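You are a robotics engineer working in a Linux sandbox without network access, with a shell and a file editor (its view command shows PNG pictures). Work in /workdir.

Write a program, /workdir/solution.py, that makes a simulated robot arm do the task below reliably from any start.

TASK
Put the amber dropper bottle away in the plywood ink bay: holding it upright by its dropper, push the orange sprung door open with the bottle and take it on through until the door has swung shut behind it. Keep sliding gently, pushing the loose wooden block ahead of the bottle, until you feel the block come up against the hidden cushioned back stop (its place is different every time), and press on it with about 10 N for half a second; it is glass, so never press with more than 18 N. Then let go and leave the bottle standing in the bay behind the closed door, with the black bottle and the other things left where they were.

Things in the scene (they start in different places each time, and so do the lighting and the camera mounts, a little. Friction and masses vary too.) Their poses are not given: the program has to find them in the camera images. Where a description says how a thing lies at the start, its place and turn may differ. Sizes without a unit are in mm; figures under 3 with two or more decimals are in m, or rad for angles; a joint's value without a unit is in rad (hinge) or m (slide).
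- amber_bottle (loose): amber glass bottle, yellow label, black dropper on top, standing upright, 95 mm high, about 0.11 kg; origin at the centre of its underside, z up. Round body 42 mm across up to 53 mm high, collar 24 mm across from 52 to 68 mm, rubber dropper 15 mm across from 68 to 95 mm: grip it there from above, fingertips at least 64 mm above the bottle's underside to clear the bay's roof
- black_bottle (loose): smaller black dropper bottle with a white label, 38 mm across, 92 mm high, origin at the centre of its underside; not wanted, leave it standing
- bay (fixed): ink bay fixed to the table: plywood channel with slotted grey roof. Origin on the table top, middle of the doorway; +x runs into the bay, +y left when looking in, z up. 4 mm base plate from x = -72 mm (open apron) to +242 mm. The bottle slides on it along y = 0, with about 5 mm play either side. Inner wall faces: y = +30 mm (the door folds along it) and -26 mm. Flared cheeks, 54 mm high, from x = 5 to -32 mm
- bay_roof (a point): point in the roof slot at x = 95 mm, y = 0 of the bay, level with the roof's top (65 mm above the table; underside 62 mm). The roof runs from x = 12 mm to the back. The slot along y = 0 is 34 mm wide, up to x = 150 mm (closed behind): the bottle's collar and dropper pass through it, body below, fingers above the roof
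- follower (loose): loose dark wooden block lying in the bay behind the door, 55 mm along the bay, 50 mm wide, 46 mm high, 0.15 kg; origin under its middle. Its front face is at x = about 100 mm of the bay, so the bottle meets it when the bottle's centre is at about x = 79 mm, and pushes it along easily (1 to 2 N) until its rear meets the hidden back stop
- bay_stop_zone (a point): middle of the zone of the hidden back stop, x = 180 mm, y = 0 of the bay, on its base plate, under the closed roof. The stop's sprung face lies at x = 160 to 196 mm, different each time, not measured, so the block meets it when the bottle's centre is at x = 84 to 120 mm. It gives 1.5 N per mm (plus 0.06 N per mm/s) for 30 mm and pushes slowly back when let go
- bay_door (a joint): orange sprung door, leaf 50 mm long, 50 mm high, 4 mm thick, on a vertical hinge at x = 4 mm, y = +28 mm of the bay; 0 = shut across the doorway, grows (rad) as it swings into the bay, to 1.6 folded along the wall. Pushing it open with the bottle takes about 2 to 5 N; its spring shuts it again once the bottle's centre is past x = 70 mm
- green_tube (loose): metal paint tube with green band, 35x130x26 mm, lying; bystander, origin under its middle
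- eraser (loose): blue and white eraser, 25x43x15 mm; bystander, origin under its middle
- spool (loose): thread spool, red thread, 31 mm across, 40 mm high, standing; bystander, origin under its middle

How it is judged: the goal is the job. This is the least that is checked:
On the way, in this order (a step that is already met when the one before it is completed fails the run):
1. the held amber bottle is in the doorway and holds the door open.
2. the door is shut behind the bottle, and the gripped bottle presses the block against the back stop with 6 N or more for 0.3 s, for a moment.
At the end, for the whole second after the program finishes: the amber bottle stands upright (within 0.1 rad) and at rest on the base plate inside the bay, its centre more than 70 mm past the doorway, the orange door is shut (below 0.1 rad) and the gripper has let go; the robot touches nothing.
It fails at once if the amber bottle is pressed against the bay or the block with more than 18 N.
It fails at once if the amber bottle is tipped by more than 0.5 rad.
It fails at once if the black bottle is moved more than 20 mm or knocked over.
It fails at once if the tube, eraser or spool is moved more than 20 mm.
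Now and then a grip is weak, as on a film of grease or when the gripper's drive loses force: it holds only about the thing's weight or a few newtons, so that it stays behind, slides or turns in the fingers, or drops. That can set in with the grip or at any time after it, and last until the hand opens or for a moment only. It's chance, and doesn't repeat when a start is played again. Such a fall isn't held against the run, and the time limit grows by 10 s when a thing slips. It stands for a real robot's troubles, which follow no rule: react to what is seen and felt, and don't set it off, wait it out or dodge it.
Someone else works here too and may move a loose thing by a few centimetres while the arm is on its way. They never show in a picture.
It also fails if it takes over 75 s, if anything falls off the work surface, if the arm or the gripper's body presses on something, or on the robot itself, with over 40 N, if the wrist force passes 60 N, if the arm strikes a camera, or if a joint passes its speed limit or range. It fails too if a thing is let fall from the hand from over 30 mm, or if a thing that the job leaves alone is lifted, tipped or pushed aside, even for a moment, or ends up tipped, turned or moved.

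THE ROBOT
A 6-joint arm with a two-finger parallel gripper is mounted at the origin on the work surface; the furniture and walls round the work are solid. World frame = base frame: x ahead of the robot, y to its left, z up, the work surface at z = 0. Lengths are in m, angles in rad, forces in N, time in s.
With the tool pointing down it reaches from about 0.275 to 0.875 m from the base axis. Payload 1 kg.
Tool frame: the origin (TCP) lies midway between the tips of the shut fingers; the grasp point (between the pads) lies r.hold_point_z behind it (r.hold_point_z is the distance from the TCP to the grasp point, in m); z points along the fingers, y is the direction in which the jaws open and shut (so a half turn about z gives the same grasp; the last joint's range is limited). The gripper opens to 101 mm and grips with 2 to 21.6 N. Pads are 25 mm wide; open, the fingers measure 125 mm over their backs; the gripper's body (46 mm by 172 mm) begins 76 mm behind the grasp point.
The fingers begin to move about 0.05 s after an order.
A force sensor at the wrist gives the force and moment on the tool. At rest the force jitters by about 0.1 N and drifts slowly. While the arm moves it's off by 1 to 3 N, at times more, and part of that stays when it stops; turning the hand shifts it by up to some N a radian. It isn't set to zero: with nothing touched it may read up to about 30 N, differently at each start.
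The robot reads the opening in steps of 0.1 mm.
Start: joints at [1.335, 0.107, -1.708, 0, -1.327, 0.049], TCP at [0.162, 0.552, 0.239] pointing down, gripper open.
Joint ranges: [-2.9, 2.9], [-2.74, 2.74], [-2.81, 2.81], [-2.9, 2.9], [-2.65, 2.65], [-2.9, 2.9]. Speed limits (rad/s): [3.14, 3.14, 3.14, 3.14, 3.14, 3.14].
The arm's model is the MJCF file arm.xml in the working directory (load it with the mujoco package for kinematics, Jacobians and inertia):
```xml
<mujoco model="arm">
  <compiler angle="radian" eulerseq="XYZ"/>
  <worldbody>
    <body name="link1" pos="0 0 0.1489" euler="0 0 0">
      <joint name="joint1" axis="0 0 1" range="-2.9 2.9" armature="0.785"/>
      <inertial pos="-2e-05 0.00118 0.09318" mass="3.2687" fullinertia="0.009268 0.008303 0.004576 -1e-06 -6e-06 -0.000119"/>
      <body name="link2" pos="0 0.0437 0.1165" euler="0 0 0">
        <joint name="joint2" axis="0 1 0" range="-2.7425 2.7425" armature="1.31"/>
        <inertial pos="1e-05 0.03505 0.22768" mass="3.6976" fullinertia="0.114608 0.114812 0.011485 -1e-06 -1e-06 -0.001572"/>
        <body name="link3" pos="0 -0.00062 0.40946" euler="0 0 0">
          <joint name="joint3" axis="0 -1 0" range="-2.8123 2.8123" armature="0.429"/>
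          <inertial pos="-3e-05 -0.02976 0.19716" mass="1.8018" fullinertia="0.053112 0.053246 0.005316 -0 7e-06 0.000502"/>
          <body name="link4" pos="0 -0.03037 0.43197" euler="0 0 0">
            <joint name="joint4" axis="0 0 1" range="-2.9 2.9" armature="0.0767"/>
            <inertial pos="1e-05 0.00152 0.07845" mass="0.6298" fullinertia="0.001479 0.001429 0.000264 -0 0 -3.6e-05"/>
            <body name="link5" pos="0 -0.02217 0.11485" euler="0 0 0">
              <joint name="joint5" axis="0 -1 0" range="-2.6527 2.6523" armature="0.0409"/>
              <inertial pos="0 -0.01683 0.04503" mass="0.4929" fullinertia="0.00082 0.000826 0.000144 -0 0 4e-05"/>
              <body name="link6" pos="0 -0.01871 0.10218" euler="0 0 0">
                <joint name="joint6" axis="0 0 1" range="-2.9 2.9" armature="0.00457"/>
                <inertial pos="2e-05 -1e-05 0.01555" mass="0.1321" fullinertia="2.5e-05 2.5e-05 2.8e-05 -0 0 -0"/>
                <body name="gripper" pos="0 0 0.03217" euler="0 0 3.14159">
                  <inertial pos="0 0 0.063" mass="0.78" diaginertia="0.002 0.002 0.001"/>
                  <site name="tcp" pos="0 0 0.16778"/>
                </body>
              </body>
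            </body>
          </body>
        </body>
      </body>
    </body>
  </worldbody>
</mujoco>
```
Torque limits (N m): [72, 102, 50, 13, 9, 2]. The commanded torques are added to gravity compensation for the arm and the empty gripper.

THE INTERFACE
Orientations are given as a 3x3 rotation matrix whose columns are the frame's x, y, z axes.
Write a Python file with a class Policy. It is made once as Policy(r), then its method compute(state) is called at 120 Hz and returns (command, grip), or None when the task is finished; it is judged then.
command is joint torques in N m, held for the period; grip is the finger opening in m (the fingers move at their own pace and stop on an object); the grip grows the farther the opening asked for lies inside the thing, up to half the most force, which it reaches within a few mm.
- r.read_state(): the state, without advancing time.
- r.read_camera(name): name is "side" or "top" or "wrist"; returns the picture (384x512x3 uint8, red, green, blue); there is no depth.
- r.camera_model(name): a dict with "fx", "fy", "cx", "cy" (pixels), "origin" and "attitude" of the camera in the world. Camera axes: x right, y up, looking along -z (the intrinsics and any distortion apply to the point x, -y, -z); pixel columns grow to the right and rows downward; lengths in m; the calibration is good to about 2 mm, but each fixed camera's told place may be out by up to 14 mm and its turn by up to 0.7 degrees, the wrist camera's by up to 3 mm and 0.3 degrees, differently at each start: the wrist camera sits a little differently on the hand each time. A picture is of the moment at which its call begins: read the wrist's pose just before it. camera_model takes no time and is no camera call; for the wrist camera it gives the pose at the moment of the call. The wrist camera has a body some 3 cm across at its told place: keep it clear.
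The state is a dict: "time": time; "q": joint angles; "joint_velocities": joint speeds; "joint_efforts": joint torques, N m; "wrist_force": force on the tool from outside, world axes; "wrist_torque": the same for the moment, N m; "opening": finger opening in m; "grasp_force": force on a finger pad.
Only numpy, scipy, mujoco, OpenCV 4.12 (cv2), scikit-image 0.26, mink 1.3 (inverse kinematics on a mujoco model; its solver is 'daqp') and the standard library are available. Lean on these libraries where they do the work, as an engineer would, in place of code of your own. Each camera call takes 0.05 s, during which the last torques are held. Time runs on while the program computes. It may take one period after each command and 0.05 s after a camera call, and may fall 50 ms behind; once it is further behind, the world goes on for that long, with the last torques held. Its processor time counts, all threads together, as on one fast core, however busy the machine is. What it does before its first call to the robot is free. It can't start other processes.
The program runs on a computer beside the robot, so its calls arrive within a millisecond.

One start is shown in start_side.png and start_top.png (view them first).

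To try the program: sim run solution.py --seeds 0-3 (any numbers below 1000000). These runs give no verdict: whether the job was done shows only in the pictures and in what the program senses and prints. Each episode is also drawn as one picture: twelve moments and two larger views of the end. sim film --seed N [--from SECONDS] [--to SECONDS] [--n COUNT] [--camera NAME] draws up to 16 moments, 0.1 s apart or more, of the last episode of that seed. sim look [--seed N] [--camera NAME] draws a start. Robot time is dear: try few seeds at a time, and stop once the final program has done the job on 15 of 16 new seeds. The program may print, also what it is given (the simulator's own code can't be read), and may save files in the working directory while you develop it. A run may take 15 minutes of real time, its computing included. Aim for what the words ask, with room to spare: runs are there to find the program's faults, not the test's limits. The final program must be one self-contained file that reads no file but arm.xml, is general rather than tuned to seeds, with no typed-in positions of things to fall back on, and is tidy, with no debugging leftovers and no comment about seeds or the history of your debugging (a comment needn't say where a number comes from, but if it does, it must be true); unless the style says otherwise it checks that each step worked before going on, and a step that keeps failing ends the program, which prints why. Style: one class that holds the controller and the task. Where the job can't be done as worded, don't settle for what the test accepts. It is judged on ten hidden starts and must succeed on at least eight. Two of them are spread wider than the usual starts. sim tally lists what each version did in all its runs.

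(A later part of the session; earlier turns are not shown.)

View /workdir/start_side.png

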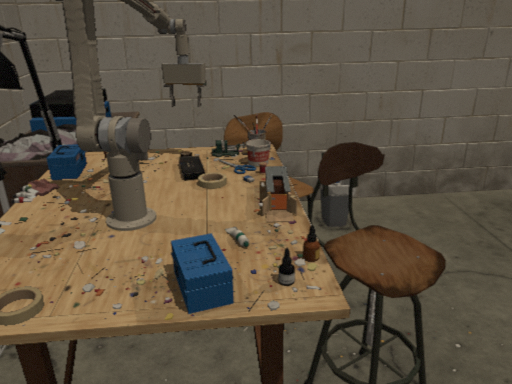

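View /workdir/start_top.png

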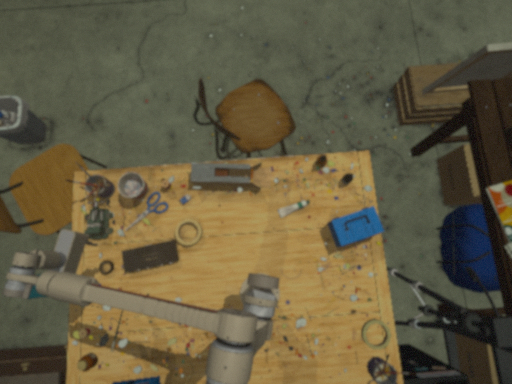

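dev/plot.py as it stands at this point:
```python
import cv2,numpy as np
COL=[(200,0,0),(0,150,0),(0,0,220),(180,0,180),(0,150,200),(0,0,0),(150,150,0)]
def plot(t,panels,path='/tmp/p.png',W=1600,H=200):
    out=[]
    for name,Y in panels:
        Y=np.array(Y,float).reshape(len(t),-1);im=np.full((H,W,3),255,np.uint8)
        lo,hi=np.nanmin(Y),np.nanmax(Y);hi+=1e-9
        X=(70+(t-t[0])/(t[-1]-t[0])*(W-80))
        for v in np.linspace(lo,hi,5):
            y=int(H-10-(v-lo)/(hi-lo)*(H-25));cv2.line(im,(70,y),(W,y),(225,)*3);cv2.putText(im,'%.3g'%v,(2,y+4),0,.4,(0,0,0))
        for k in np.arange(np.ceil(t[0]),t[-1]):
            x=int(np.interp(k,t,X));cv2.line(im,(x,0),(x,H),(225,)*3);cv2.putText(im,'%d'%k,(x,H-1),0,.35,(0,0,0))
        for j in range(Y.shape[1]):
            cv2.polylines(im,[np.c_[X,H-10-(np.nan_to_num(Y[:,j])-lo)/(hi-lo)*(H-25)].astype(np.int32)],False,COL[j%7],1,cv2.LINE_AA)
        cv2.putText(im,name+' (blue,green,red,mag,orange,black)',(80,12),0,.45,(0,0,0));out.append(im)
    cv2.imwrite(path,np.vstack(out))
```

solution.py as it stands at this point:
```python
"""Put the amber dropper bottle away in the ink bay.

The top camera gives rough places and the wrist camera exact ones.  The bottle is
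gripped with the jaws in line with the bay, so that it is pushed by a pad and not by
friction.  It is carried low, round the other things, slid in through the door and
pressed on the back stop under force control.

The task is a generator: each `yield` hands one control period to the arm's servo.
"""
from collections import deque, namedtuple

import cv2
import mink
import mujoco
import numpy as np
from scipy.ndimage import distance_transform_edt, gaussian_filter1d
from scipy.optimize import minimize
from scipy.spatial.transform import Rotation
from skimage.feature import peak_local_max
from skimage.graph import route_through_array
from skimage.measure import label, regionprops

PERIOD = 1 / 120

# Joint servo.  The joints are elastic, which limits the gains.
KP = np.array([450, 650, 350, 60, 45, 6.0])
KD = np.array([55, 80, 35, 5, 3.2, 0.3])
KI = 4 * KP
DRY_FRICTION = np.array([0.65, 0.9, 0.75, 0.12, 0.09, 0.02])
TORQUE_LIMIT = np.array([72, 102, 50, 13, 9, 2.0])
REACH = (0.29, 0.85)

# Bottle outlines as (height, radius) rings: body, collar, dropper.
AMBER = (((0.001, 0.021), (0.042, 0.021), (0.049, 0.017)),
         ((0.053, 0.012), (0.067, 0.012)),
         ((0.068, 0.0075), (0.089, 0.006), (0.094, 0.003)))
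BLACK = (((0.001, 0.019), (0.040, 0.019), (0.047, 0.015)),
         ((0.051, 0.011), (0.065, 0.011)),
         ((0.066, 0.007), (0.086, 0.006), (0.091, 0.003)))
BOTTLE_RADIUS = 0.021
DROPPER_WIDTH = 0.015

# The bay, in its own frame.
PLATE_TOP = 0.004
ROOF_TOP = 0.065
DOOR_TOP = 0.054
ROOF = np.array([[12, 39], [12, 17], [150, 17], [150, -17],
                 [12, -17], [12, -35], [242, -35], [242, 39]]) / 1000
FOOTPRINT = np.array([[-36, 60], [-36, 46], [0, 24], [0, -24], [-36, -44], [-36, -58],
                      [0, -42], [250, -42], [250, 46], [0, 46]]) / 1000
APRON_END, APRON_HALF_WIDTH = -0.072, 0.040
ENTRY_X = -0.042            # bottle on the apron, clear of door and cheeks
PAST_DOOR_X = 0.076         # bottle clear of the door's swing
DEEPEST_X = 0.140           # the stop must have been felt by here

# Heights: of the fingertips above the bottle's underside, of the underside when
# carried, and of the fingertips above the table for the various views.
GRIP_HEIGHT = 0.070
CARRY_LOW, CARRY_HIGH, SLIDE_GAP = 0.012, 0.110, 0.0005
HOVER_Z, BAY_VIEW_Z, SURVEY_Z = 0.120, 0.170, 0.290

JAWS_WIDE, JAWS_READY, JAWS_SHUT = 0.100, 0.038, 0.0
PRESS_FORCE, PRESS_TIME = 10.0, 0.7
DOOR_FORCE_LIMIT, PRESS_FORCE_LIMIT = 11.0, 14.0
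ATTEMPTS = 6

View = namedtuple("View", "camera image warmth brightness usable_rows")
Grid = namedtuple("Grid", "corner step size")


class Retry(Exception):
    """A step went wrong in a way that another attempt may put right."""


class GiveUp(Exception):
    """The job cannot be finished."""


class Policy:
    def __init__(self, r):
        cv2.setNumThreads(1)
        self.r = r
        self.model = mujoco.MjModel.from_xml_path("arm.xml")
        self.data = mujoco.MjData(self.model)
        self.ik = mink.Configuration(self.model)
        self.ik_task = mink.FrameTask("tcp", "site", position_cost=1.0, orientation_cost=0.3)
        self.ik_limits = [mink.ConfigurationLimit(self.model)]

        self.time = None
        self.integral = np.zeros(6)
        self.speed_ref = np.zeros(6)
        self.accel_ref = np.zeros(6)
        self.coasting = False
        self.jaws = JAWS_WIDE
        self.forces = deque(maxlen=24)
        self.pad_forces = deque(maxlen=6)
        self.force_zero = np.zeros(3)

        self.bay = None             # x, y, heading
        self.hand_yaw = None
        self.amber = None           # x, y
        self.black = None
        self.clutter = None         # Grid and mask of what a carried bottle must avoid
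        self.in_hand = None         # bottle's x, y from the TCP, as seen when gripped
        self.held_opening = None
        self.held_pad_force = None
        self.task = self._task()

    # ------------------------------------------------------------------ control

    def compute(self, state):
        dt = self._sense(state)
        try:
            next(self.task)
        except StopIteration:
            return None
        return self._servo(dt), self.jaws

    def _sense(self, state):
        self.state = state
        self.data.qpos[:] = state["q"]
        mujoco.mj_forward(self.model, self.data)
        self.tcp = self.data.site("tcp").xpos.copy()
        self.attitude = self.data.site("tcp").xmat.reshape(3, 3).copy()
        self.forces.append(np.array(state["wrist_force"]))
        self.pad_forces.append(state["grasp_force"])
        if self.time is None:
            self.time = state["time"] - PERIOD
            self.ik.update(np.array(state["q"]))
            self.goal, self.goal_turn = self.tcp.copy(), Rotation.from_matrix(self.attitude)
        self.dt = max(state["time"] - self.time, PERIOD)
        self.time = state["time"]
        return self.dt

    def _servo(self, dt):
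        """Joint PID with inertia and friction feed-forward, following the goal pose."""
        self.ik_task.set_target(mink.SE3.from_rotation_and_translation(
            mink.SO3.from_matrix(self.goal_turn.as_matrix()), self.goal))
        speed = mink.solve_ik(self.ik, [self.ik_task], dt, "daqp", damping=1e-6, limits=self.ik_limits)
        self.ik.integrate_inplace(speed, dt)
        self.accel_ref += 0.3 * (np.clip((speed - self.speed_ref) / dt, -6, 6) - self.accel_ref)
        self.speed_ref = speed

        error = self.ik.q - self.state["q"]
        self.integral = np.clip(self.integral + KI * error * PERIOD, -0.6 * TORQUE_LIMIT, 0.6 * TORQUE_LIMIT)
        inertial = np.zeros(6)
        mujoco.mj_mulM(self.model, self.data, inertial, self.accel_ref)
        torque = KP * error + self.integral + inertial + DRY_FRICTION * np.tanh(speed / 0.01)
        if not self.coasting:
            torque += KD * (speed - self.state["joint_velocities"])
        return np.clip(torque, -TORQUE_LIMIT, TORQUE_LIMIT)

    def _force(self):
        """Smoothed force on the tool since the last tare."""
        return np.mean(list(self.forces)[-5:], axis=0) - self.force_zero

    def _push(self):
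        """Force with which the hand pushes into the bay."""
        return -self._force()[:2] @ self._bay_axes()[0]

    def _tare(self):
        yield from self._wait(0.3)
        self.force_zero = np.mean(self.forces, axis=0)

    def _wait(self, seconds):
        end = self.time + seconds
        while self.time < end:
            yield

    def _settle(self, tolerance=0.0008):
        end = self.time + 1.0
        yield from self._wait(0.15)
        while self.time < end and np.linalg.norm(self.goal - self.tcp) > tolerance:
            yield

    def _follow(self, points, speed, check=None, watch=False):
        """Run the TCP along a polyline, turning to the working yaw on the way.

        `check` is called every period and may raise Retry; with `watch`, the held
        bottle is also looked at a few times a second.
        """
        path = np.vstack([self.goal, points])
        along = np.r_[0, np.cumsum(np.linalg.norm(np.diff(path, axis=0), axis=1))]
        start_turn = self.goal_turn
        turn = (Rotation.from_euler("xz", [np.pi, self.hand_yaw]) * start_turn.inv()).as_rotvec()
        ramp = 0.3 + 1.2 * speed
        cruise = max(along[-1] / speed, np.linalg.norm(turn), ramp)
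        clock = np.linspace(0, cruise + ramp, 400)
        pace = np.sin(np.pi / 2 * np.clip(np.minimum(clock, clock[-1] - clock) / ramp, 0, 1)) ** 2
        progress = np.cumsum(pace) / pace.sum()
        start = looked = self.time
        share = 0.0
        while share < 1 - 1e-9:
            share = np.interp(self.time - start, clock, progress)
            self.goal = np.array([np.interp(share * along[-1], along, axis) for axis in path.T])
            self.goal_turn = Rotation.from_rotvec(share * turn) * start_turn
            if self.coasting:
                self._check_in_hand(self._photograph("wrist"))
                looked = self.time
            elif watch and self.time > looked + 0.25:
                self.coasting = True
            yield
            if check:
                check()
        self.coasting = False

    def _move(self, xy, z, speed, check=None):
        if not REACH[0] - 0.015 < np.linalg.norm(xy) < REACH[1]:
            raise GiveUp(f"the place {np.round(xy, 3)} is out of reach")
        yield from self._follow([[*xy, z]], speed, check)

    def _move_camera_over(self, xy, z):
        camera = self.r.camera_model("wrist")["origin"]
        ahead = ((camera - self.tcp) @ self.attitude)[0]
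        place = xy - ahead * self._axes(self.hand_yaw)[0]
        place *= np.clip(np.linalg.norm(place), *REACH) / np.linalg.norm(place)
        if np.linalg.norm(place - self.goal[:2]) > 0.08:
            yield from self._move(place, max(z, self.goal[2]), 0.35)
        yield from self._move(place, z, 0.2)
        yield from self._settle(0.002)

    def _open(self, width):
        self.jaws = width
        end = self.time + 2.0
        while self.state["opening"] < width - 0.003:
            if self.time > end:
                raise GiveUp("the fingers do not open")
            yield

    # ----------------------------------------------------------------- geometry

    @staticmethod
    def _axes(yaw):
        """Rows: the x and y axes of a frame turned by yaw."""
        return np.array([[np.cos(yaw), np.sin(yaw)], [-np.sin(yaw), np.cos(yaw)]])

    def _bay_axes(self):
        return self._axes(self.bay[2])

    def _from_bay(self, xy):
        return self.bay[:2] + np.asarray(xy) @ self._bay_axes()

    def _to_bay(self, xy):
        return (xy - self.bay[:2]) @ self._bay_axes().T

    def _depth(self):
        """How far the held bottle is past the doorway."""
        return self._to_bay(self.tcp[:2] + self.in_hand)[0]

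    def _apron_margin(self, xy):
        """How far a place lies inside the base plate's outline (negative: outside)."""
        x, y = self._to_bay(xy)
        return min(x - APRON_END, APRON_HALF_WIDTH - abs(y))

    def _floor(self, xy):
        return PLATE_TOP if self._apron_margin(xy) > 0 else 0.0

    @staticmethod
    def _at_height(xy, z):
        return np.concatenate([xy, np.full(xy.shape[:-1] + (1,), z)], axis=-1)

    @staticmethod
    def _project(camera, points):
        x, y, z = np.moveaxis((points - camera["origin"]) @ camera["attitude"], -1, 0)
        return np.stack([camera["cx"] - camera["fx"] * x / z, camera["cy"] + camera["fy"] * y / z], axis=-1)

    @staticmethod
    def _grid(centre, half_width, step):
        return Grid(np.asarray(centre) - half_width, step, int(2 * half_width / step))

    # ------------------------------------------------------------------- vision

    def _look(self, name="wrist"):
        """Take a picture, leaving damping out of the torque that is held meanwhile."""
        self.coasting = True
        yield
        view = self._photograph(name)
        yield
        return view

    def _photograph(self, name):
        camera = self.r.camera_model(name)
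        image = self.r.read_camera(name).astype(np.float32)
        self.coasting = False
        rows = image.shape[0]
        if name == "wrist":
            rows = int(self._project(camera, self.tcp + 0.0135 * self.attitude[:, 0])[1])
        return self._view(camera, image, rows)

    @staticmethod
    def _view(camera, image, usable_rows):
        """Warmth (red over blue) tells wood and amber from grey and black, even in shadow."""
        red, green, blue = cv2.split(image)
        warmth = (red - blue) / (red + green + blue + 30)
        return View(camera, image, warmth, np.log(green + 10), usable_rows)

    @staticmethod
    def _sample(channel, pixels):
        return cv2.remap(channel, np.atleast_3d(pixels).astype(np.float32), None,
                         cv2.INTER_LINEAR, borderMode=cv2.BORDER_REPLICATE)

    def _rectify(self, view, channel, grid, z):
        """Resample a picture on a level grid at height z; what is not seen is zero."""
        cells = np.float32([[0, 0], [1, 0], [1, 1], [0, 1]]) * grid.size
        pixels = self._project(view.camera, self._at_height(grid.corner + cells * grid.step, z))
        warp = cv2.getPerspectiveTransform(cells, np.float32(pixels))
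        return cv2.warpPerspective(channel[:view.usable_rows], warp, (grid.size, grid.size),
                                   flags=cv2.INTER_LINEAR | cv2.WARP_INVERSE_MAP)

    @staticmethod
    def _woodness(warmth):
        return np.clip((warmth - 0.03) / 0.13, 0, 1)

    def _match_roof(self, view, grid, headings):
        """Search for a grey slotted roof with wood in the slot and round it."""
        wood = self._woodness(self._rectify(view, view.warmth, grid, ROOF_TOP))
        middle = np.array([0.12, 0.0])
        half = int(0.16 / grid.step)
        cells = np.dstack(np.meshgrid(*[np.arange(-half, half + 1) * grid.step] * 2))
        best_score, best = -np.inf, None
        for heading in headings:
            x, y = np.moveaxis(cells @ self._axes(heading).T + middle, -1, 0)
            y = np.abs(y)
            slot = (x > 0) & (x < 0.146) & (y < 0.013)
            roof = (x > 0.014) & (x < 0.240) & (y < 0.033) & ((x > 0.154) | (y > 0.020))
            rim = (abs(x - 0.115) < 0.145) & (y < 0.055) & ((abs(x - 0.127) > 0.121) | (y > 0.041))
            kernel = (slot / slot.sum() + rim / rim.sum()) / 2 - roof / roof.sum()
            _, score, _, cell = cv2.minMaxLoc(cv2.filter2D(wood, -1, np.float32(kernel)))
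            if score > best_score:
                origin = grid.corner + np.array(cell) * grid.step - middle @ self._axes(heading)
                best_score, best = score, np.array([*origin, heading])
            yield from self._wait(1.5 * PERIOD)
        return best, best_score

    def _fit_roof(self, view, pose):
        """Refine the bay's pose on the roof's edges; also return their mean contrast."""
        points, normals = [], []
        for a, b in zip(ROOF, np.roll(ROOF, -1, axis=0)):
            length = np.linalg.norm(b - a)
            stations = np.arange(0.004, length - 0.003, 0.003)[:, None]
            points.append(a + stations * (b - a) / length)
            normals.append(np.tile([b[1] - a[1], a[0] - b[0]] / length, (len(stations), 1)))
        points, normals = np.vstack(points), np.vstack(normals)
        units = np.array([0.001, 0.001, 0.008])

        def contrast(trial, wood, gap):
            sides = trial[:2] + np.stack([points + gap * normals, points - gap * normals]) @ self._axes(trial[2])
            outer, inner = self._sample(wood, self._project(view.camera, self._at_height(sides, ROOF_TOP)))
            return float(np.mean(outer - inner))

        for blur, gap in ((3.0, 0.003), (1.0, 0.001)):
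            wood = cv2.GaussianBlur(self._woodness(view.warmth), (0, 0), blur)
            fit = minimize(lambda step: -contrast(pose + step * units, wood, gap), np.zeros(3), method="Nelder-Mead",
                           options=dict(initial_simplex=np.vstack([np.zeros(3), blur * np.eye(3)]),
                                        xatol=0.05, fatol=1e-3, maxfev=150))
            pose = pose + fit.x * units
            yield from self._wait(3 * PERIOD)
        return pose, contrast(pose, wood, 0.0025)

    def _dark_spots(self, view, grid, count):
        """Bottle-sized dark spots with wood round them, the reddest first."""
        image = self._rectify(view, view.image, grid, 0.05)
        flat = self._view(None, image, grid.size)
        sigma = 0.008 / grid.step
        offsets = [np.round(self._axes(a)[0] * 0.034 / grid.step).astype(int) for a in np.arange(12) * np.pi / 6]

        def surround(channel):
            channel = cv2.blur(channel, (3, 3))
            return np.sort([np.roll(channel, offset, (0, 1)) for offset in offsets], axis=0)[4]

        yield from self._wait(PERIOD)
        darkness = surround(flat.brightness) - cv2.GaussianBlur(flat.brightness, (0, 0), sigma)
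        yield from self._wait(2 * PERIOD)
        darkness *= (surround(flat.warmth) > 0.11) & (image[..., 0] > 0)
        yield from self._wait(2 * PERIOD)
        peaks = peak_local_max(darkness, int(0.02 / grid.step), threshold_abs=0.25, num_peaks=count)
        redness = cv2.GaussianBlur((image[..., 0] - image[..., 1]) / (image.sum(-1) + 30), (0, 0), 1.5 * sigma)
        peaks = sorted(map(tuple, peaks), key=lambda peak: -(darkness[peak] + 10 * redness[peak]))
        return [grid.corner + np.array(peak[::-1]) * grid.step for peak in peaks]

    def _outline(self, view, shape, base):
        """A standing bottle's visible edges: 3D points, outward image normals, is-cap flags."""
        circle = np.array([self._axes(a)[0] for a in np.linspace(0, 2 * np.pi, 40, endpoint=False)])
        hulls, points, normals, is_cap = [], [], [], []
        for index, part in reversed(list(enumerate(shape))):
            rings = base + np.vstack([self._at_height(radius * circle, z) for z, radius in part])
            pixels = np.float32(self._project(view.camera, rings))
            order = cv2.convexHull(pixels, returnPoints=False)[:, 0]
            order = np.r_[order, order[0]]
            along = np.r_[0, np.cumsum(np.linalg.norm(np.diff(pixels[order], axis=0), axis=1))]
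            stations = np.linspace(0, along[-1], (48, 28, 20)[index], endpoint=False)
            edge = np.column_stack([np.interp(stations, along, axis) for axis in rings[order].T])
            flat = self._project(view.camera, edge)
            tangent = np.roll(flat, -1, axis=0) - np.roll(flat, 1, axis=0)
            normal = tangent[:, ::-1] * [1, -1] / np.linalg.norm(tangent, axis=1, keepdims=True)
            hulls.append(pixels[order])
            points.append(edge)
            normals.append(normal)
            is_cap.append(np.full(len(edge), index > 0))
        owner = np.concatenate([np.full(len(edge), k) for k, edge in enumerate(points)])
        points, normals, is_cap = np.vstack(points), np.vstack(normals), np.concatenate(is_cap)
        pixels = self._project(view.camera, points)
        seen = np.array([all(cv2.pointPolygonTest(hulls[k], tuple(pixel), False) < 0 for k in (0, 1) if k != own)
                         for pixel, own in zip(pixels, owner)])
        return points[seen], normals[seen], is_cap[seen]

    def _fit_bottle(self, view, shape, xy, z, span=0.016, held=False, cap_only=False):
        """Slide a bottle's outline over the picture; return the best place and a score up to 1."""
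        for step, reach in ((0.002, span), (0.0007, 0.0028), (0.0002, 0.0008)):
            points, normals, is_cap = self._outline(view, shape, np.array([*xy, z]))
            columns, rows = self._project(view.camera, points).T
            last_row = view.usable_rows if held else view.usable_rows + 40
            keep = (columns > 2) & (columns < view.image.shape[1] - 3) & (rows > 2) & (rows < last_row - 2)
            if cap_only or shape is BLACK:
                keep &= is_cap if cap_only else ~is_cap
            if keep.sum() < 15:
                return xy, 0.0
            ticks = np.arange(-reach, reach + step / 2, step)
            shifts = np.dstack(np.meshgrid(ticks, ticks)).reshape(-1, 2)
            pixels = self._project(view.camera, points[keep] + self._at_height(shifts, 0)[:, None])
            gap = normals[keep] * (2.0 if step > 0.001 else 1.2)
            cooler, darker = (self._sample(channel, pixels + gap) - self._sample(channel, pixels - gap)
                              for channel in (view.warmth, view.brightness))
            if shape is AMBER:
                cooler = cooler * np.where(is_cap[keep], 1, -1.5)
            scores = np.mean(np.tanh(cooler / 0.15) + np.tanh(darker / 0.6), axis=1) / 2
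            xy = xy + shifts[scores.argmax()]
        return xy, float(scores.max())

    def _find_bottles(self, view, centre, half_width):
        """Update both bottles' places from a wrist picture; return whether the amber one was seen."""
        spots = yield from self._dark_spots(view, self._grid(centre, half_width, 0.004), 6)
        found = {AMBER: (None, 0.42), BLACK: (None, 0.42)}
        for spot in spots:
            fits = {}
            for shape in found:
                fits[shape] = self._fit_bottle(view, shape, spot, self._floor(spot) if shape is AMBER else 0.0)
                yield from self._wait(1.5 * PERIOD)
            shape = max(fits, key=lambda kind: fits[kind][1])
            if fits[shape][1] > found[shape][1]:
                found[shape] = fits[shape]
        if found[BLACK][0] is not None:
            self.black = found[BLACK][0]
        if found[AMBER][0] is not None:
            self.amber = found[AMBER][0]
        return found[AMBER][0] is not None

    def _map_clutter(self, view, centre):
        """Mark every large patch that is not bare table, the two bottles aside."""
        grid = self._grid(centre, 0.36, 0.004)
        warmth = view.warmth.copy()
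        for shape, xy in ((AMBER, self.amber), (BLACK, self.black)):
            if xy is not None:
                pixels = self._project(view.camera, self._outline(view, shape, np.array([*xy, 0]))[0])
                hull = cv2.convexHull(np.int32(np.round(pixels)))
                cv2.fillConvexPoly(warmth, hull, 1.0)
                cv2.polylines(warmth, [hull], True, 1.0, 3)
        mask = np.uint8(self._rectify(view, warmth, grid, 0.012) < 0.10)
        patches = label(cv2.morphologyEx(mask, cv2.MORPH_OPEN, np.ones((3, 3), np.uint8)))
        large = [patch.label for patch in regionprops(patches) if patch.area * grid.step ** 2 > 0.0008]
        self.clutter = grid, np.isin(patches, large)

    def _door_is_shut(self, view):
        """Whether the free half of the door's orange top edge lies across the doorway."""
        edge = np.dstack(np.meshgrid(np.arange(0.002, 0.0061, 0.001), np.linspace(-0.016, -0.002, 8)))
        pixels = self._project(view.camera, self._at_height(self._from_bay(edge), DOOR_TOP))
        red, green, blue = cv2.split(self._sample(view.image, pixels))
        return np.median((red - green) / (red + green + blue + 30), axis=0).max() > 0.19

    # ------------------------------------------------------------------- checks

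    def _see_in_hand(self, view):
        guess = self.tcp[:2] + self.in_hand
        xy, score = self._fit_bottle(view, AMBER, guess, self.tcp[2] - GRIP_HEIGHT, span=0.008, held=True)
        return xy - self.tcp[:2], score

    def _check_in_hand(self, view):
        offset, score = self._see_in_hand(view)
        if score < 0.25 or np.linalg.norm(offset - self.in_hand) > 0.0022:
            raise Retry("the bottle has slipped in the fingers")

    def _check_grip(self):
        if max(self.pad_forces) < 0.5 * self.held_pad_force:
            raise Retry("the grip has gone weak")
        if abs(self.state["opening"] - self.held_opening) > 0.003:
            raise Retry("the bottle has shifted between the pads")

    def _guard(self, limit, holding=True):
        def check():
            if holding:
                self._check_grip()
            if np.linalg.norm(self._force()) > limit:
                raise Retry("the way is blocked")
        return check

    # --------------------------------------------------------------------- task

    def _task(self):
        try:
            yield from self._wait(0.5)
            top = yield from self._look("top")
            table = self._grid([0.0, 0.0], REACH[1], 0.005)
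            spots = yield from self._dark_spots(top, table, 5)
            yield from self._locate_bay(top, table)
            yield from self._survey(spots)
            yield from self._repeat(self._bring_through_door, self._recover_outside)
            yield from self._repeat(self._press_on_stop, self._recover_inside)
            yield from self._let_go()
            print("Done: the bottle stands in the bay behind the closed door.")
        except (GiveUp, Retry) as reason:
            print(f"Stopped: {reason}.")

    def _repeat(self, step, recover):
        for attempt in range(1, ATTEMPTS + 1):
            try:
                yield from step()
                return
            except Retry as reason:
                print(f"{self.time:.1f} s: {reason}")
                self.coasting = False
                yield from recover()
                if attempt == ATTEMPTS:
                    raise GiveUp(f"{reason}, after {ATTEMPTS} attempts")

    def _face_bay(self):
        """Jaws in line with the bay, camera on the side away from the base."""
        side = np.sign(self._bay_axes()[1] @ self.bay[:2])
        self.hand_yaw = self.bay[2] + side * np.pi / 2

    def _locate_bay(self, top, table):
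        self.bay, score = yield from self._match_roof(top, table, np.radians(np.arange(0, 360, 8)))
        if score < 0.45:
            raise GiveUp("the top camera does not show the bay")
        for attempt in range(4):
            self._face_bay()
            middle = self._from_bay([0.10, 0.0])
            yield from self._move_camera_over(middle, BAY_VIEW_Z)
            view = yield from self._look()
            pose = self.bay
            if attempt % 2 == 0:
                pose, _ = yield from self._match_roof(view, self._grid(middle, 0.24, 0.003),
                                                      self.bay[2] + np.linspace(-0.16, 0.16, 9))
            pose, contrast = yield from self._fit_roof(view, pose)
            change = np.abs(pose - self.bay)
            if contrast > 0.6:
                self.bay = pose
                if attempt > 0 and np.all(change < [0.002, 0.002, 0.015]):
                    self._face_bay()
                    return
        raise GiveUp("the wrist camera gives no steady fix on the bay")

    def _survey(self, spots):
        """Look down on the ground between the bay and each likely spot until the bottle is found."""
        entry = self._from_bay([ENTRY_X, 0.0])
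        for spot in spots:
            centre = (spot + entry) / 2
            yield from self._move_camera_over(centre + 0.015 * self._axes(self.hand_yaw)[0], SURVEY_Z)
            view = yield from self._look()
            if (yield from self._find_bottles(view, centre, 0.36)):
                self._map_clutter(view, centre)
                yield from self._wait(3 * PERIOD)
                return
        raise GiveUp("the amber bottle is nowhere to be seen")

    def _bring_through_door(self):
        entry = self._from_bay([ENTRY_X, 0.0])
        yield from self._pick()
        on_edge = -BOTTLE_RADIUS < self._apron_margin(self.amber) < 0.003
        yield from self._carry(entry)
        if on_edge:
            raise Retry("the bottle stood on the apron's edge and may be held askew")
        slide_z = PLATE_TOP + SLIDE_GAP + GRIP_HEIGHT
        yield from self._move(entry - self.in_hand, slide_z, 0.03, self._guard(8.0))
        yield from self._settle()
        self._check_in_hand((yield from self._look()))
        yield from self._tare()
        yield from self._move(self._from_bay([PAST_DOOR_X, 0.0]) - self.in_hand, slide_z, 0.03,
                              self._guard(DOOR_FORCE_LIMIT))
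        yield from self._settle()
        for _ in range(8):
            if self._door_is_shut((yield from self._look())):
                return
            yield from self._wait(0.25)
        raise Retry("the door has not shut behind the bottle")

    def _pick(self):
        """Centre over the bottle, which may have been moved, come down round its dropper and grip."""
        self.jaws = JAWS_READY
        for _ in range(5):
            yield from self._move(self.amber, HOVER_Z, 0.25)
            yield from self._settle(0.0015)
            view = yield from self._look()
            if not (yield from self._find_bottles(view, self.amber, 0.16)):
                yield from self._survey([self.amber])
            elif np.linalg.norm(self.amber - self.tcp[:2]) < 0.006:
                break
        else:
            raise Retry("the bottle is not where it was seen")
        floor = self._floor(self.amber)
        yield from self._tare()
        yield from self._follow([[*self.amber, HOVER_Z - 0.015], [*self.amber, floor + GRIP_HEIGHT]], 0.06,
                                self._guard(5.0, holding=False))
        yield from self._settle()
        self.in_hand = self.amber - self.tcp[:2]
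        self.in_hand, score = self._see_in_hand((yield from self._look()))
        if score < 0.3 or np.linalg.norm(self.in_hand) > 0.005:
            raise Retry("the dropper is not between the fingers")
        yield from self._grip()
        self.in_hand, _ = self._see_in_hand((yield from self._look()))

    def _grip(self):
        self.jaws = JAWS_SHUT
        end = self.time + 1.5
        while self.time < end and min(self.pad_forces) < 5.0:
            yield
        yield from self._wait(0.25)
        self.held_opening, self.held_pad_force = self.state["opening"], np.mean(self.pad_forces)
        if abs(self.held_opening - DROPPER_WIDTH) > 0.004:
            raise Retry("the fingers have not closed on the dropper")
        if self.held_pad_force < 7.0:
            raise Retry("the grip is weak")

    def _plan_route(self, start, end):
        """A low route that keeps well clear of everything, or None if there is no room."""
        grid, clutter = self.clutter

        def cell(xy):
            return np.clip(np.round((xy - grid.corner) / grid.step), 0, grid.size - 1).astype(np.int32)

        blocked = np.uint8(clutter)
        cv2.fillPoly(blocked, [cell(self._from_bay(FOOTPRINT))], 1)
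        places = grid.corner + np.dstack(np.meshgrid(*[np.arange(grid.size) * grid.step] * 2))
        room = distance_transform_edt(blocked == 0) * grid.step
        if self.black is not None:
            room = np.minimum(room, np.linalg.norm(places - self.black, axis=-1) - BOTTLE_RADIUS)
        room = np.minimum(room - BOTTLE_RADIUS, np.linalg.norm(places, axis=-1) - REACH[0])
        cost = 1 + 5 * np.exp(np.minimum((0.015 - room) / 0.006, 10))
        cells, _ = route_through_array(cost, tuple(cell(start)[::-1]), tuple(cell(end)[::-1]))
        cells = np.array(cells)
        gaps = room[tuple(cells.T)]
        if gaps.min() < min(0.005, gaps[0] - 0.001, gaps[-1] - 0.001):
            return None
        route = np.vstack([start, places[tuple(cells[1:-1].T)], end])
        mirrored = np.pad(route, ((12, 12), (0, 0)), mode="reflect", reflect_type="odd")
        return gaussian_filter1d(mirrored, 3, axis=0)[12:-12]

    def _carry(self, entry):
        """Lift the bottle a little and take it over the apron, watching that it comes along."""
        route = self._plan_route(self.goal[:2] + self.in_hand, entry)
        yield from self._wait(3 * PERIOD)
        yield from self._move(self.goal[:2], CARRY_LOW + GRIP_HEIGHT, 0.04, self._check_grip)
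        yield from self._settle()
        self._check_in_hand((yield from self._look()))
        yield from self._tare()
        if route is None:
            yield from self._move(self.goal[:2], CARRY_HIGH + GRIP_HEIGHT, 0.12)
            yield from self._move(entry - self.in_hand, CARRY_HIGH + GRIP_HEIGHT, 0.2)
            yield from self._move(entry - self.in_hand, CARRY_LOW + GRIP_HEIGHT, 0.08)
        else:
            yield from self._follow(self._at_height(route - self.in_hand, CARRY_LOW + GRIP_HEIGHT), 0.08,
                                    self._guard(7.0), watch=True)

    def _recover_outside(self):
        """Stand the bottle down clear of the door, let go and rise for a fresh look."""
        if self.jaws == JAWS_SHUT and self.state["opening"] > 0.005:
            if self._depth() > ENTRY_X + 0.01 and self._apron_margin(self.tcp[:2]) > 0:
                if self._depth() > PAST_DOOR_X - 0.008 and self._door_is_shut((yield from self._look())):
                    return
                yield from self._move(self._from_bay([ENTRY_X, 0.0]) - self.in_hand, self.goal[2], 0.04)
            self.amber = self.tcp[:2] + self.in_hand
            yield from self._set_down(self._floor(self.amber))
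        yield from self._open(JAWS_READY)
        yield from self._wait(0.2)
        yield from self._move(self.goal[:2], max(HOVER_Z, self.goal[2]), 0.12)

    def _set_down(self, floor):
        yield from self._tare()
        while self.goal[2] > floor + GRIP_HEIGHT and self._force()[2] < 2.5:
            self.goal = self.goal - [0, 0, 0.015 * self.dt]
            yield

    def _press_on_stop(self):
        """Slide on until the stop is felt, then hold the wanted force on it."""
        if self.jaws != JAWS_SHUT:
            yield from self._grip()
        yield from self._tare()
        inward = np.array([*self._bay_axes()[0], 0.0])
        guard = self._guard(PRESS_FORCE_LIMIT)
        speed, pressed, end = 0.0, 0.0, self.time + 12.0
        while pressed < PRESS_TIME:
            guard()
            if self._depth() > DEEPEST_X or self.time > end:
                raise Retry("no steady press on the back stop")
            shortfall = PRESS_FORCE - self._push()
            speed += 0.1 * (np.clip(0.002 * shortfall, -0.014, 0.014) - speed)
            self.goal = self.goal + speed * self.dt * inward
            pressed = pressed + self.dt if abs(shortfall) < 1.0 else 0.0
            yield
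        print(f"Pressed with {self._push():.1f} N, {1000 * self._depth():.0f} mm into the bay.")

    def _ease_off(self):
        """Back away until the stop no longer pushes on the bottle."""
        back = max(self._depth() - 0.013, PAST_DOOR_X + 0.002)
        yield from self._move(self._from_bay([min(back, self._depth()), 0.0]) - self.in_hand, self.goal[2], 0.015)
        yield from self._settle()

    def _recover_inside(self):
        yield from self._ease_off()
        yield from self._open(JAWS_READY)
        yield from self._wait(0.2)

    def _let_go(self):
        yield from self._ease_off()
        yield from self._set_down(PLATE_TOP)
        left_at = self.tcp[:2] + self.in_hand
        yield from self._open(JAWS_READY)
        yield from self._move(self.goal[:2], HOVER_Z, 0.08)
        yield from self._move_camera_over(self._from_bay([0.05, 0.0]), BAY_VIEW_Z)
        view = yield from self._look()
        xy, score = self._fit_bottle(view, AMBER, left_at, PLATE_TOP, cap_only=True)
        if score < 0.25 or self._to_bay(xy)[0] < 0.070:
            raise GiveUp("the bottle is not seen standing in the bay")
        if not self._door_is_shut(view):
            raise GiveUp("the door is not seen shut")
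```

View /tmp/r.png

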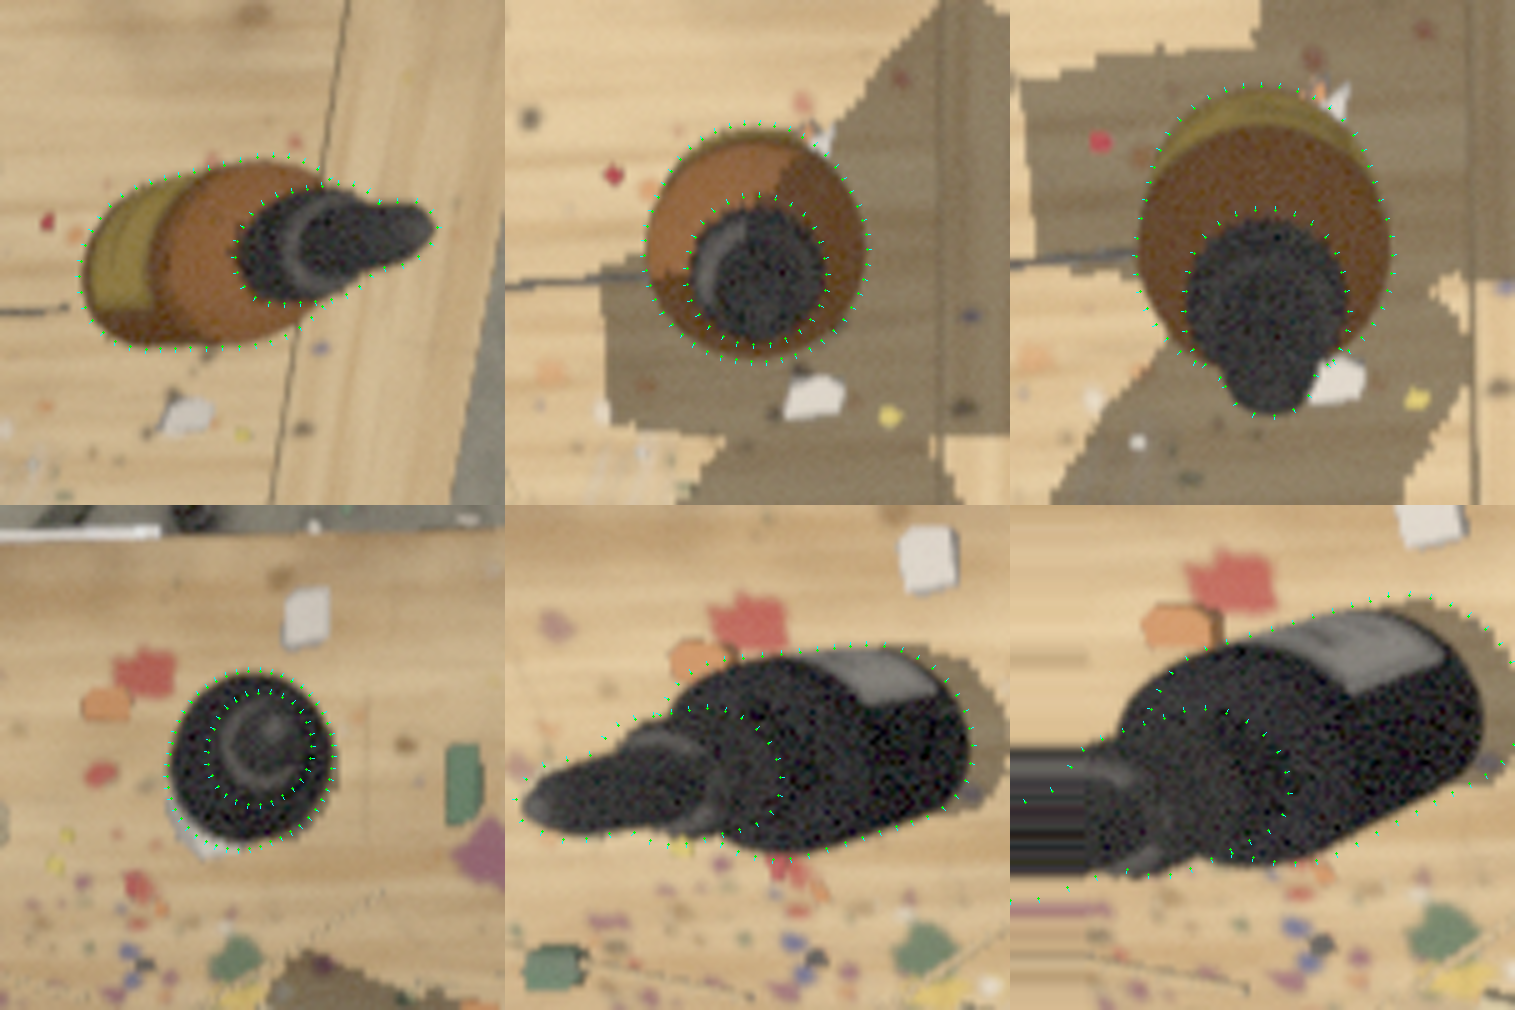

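```bash
cd /workdir; python - <<'E'
s=open('solution.py').read()
s=s.replace("((0.001, 0.021), (0.042, 0.021), (0.049, 0.017)),\n         ((0.053, 0.012), (0.067, 0.012))","((0.001, 0.0205), (0.042, 0.0205), (0.049, 0.017)),\n         ((0.056, 0.0115), (0.067, 0.0115))")
s=s.replace('''    def _dark_spots(self, view, grid, count):
        """Bottle-sized dark spots with wood round them, the reddest first."""''','''    def _dark_spots(self, view, grid, near):
        """Bottle-sized dark spots with wood round them: the darkest, reddest and nearest first."""''')
s=s.replace("num_peaks=count","num_peaks=7")
s=s.replace('''        peaks = sorted(map(tuple, peaks), key=lambda peak: -(darkness[peak] + 10 * redness[peak]))
        return [grid.corner + np.array(peak[::-1]) * grid.step for peak in peaks]''','''        places = grid.corner + peaks[:, ::-1] * grid.step
        merit = (darkness + 10 * redness)[tuple(peaks.T)] - 1.5 * np.linalg.norm(places - near, axis=1)
        return places[np.argsort(-merit)]''')
s=s.replace("self._grid(centre, half_width, 0.004), 6)","self._grid(centre, half_width, 0.004), centre)")
s=s.replace('''            spots = yield from self._dark_spots(top, table, 5)
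            yield from self._locate_bay(top, table)
''','''            yield from self._locate_bay(top, table)
            spots = yield from self._dark_spots(top, table, self._from_bay([-0.2, 0.0]))
''')
open('solution.py','w').write(s)
E
cat > dev/wrap.txt <<'E'

import pickle
_Base=Policy
class Policy(_Base):
    def __init__(s,r):
        super().__init__(r);s.log=[];s.pics=[];s.ev=[]
    def _photograph(s,name):
        v=super()._photograph(name);s.pics.append((name,v.camera,v.image.astype(np.uint8),s.tcp,s.attitude,s.time));return v
    def _see_in_hand(s,v):
        o=super()._see_in_hand(v);s.ev.append((s.time,*((o[0]-s.in_hand)*1e3),o[1]));return o
    def _plan_route(s,a,b):
        s.route=super()._plan_route(a,b)
        if s.route is None: print('HIGH CARRY')
        return s.route
    def _fit_bottle(s,*a,**k):
        o=super()._fit_bottle(*a,**k)
        if k.get('cap_only'): print('final',np.round(s._to_bay(o[0])*1e3,1),round(o[1],2))
        return o
    def compute(s,st):
        out=super().compute(st)
        d=s._to_bay(s.tcp[:2]+s.in_hand) if s.in_hand is not None else np.zeros(2)
        s.log.append(dict(st,tcp=s.tcp,goal=s.goal,tilt=s.attitude[:2,2],F=s._force(),d=d,jaws=s.jaws))
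        if out is None:
            n=int(abs(s.log[0]['wrist_force'][0])*1e3);ev=np.array(s.ev).reshape(-1,4)
            print('log',n,'bay',np.round(s.bay,3),'in_hand',np.round(s.in_hand*1e3,1) if s.in_hand is not None else None,'held',s.held_opening,s.held_pad_force)
            pickle.dump(dict(log=s.log,pics=s.pics,ev=ev,bay=s.bay,clutter=s.clutter and (tuple(s.clutter[0]),s.clutter[1]),route=getattr(s,'route',None),black=s.black,amber=s.amber,in_hand=s.in_hand),open('data/run_%d.pkl'%n,'wb'))
        return out
E
cat > dev/go.sh <<'E'
cd /workdir; cat solution.py dev/wrap.txt > dev/logged.py; sim run dev/logged.py --seeds $1
E
cat > dev/pl.py <<'E'
import sys,pickle,numpy as np;sys.path.insert(0,'dev');from plot import plot
np.set_printoptions(precision=2,suppress=True,linewidth=200)
R=pickle.load(open('data/run_%s.pkl'%sys.argv[1],'rb'));L=R['log']
if len(sys.argv)>2:L=[l for l in L if float(sys.argv[2])<l['time']<float(sys.argv[3])]
g=lambda k:np.array([l[k] for l in L]);t=g('time');y=R['bay'][2];A=np.array([[np.cos(y),np.sin(y),0],[-np.sin(y),np.cos(y),0],[0,0,1]])
plot(t,[('err mm bay',(g('goal')-g('tcp'))@A.T*1e3),('tilt',g('tilt')),('F bay',g('F')@A.T),('T',(g('wrist_torque')-g('wrist_torque')[0])@A.T),('depth,z',np.c_[g('d')[:,0],g('tcp')[:,2]]*1e3),('open',np.minimum(g('opening'),.02)*1e3),('pad',g('grasp_force'))])
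print(R['ev'].T)
E
sh dev/go.sh 0
```

```text
seed 0: stopped at 75.00 s: out of time (75.0 s)
  peaks (forces smoothed over 0.04 s; joint_speed as a share of its limit): {'wrist_N': 19.82, 'joint_speed': 0.27}
  printed:
    24.2 s: the way is blocked
    38.6 s: the bottle has shifted between the pads
    53.1 s: the bottle has shifted between the pads
    67.5 s: the bottle has shifted between the pads
seed 0 drawn, picture: /workdir/pics/film_7_0.png
1 run
```

View /workdir/pics/film_7_0.png

```bash
cd /workdir; sim film --seed 0 --from 20.5 --to 25.5 --n 12 --camera wrist
```

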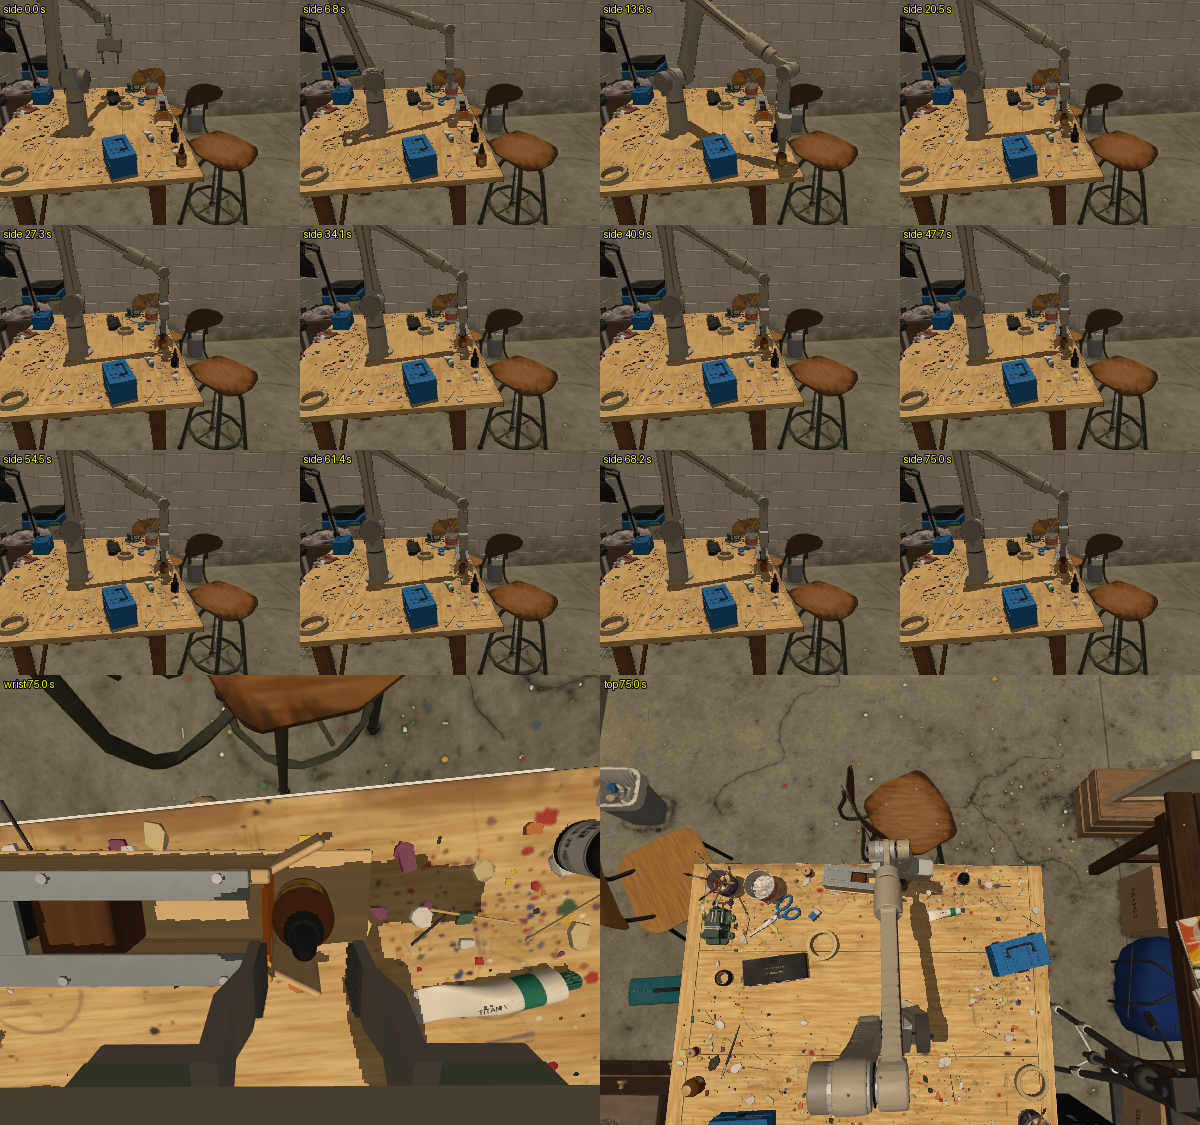

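```text
picture: /workdir/pics/part_0_0.png
```

View /workdir/pics/part_0_0.png

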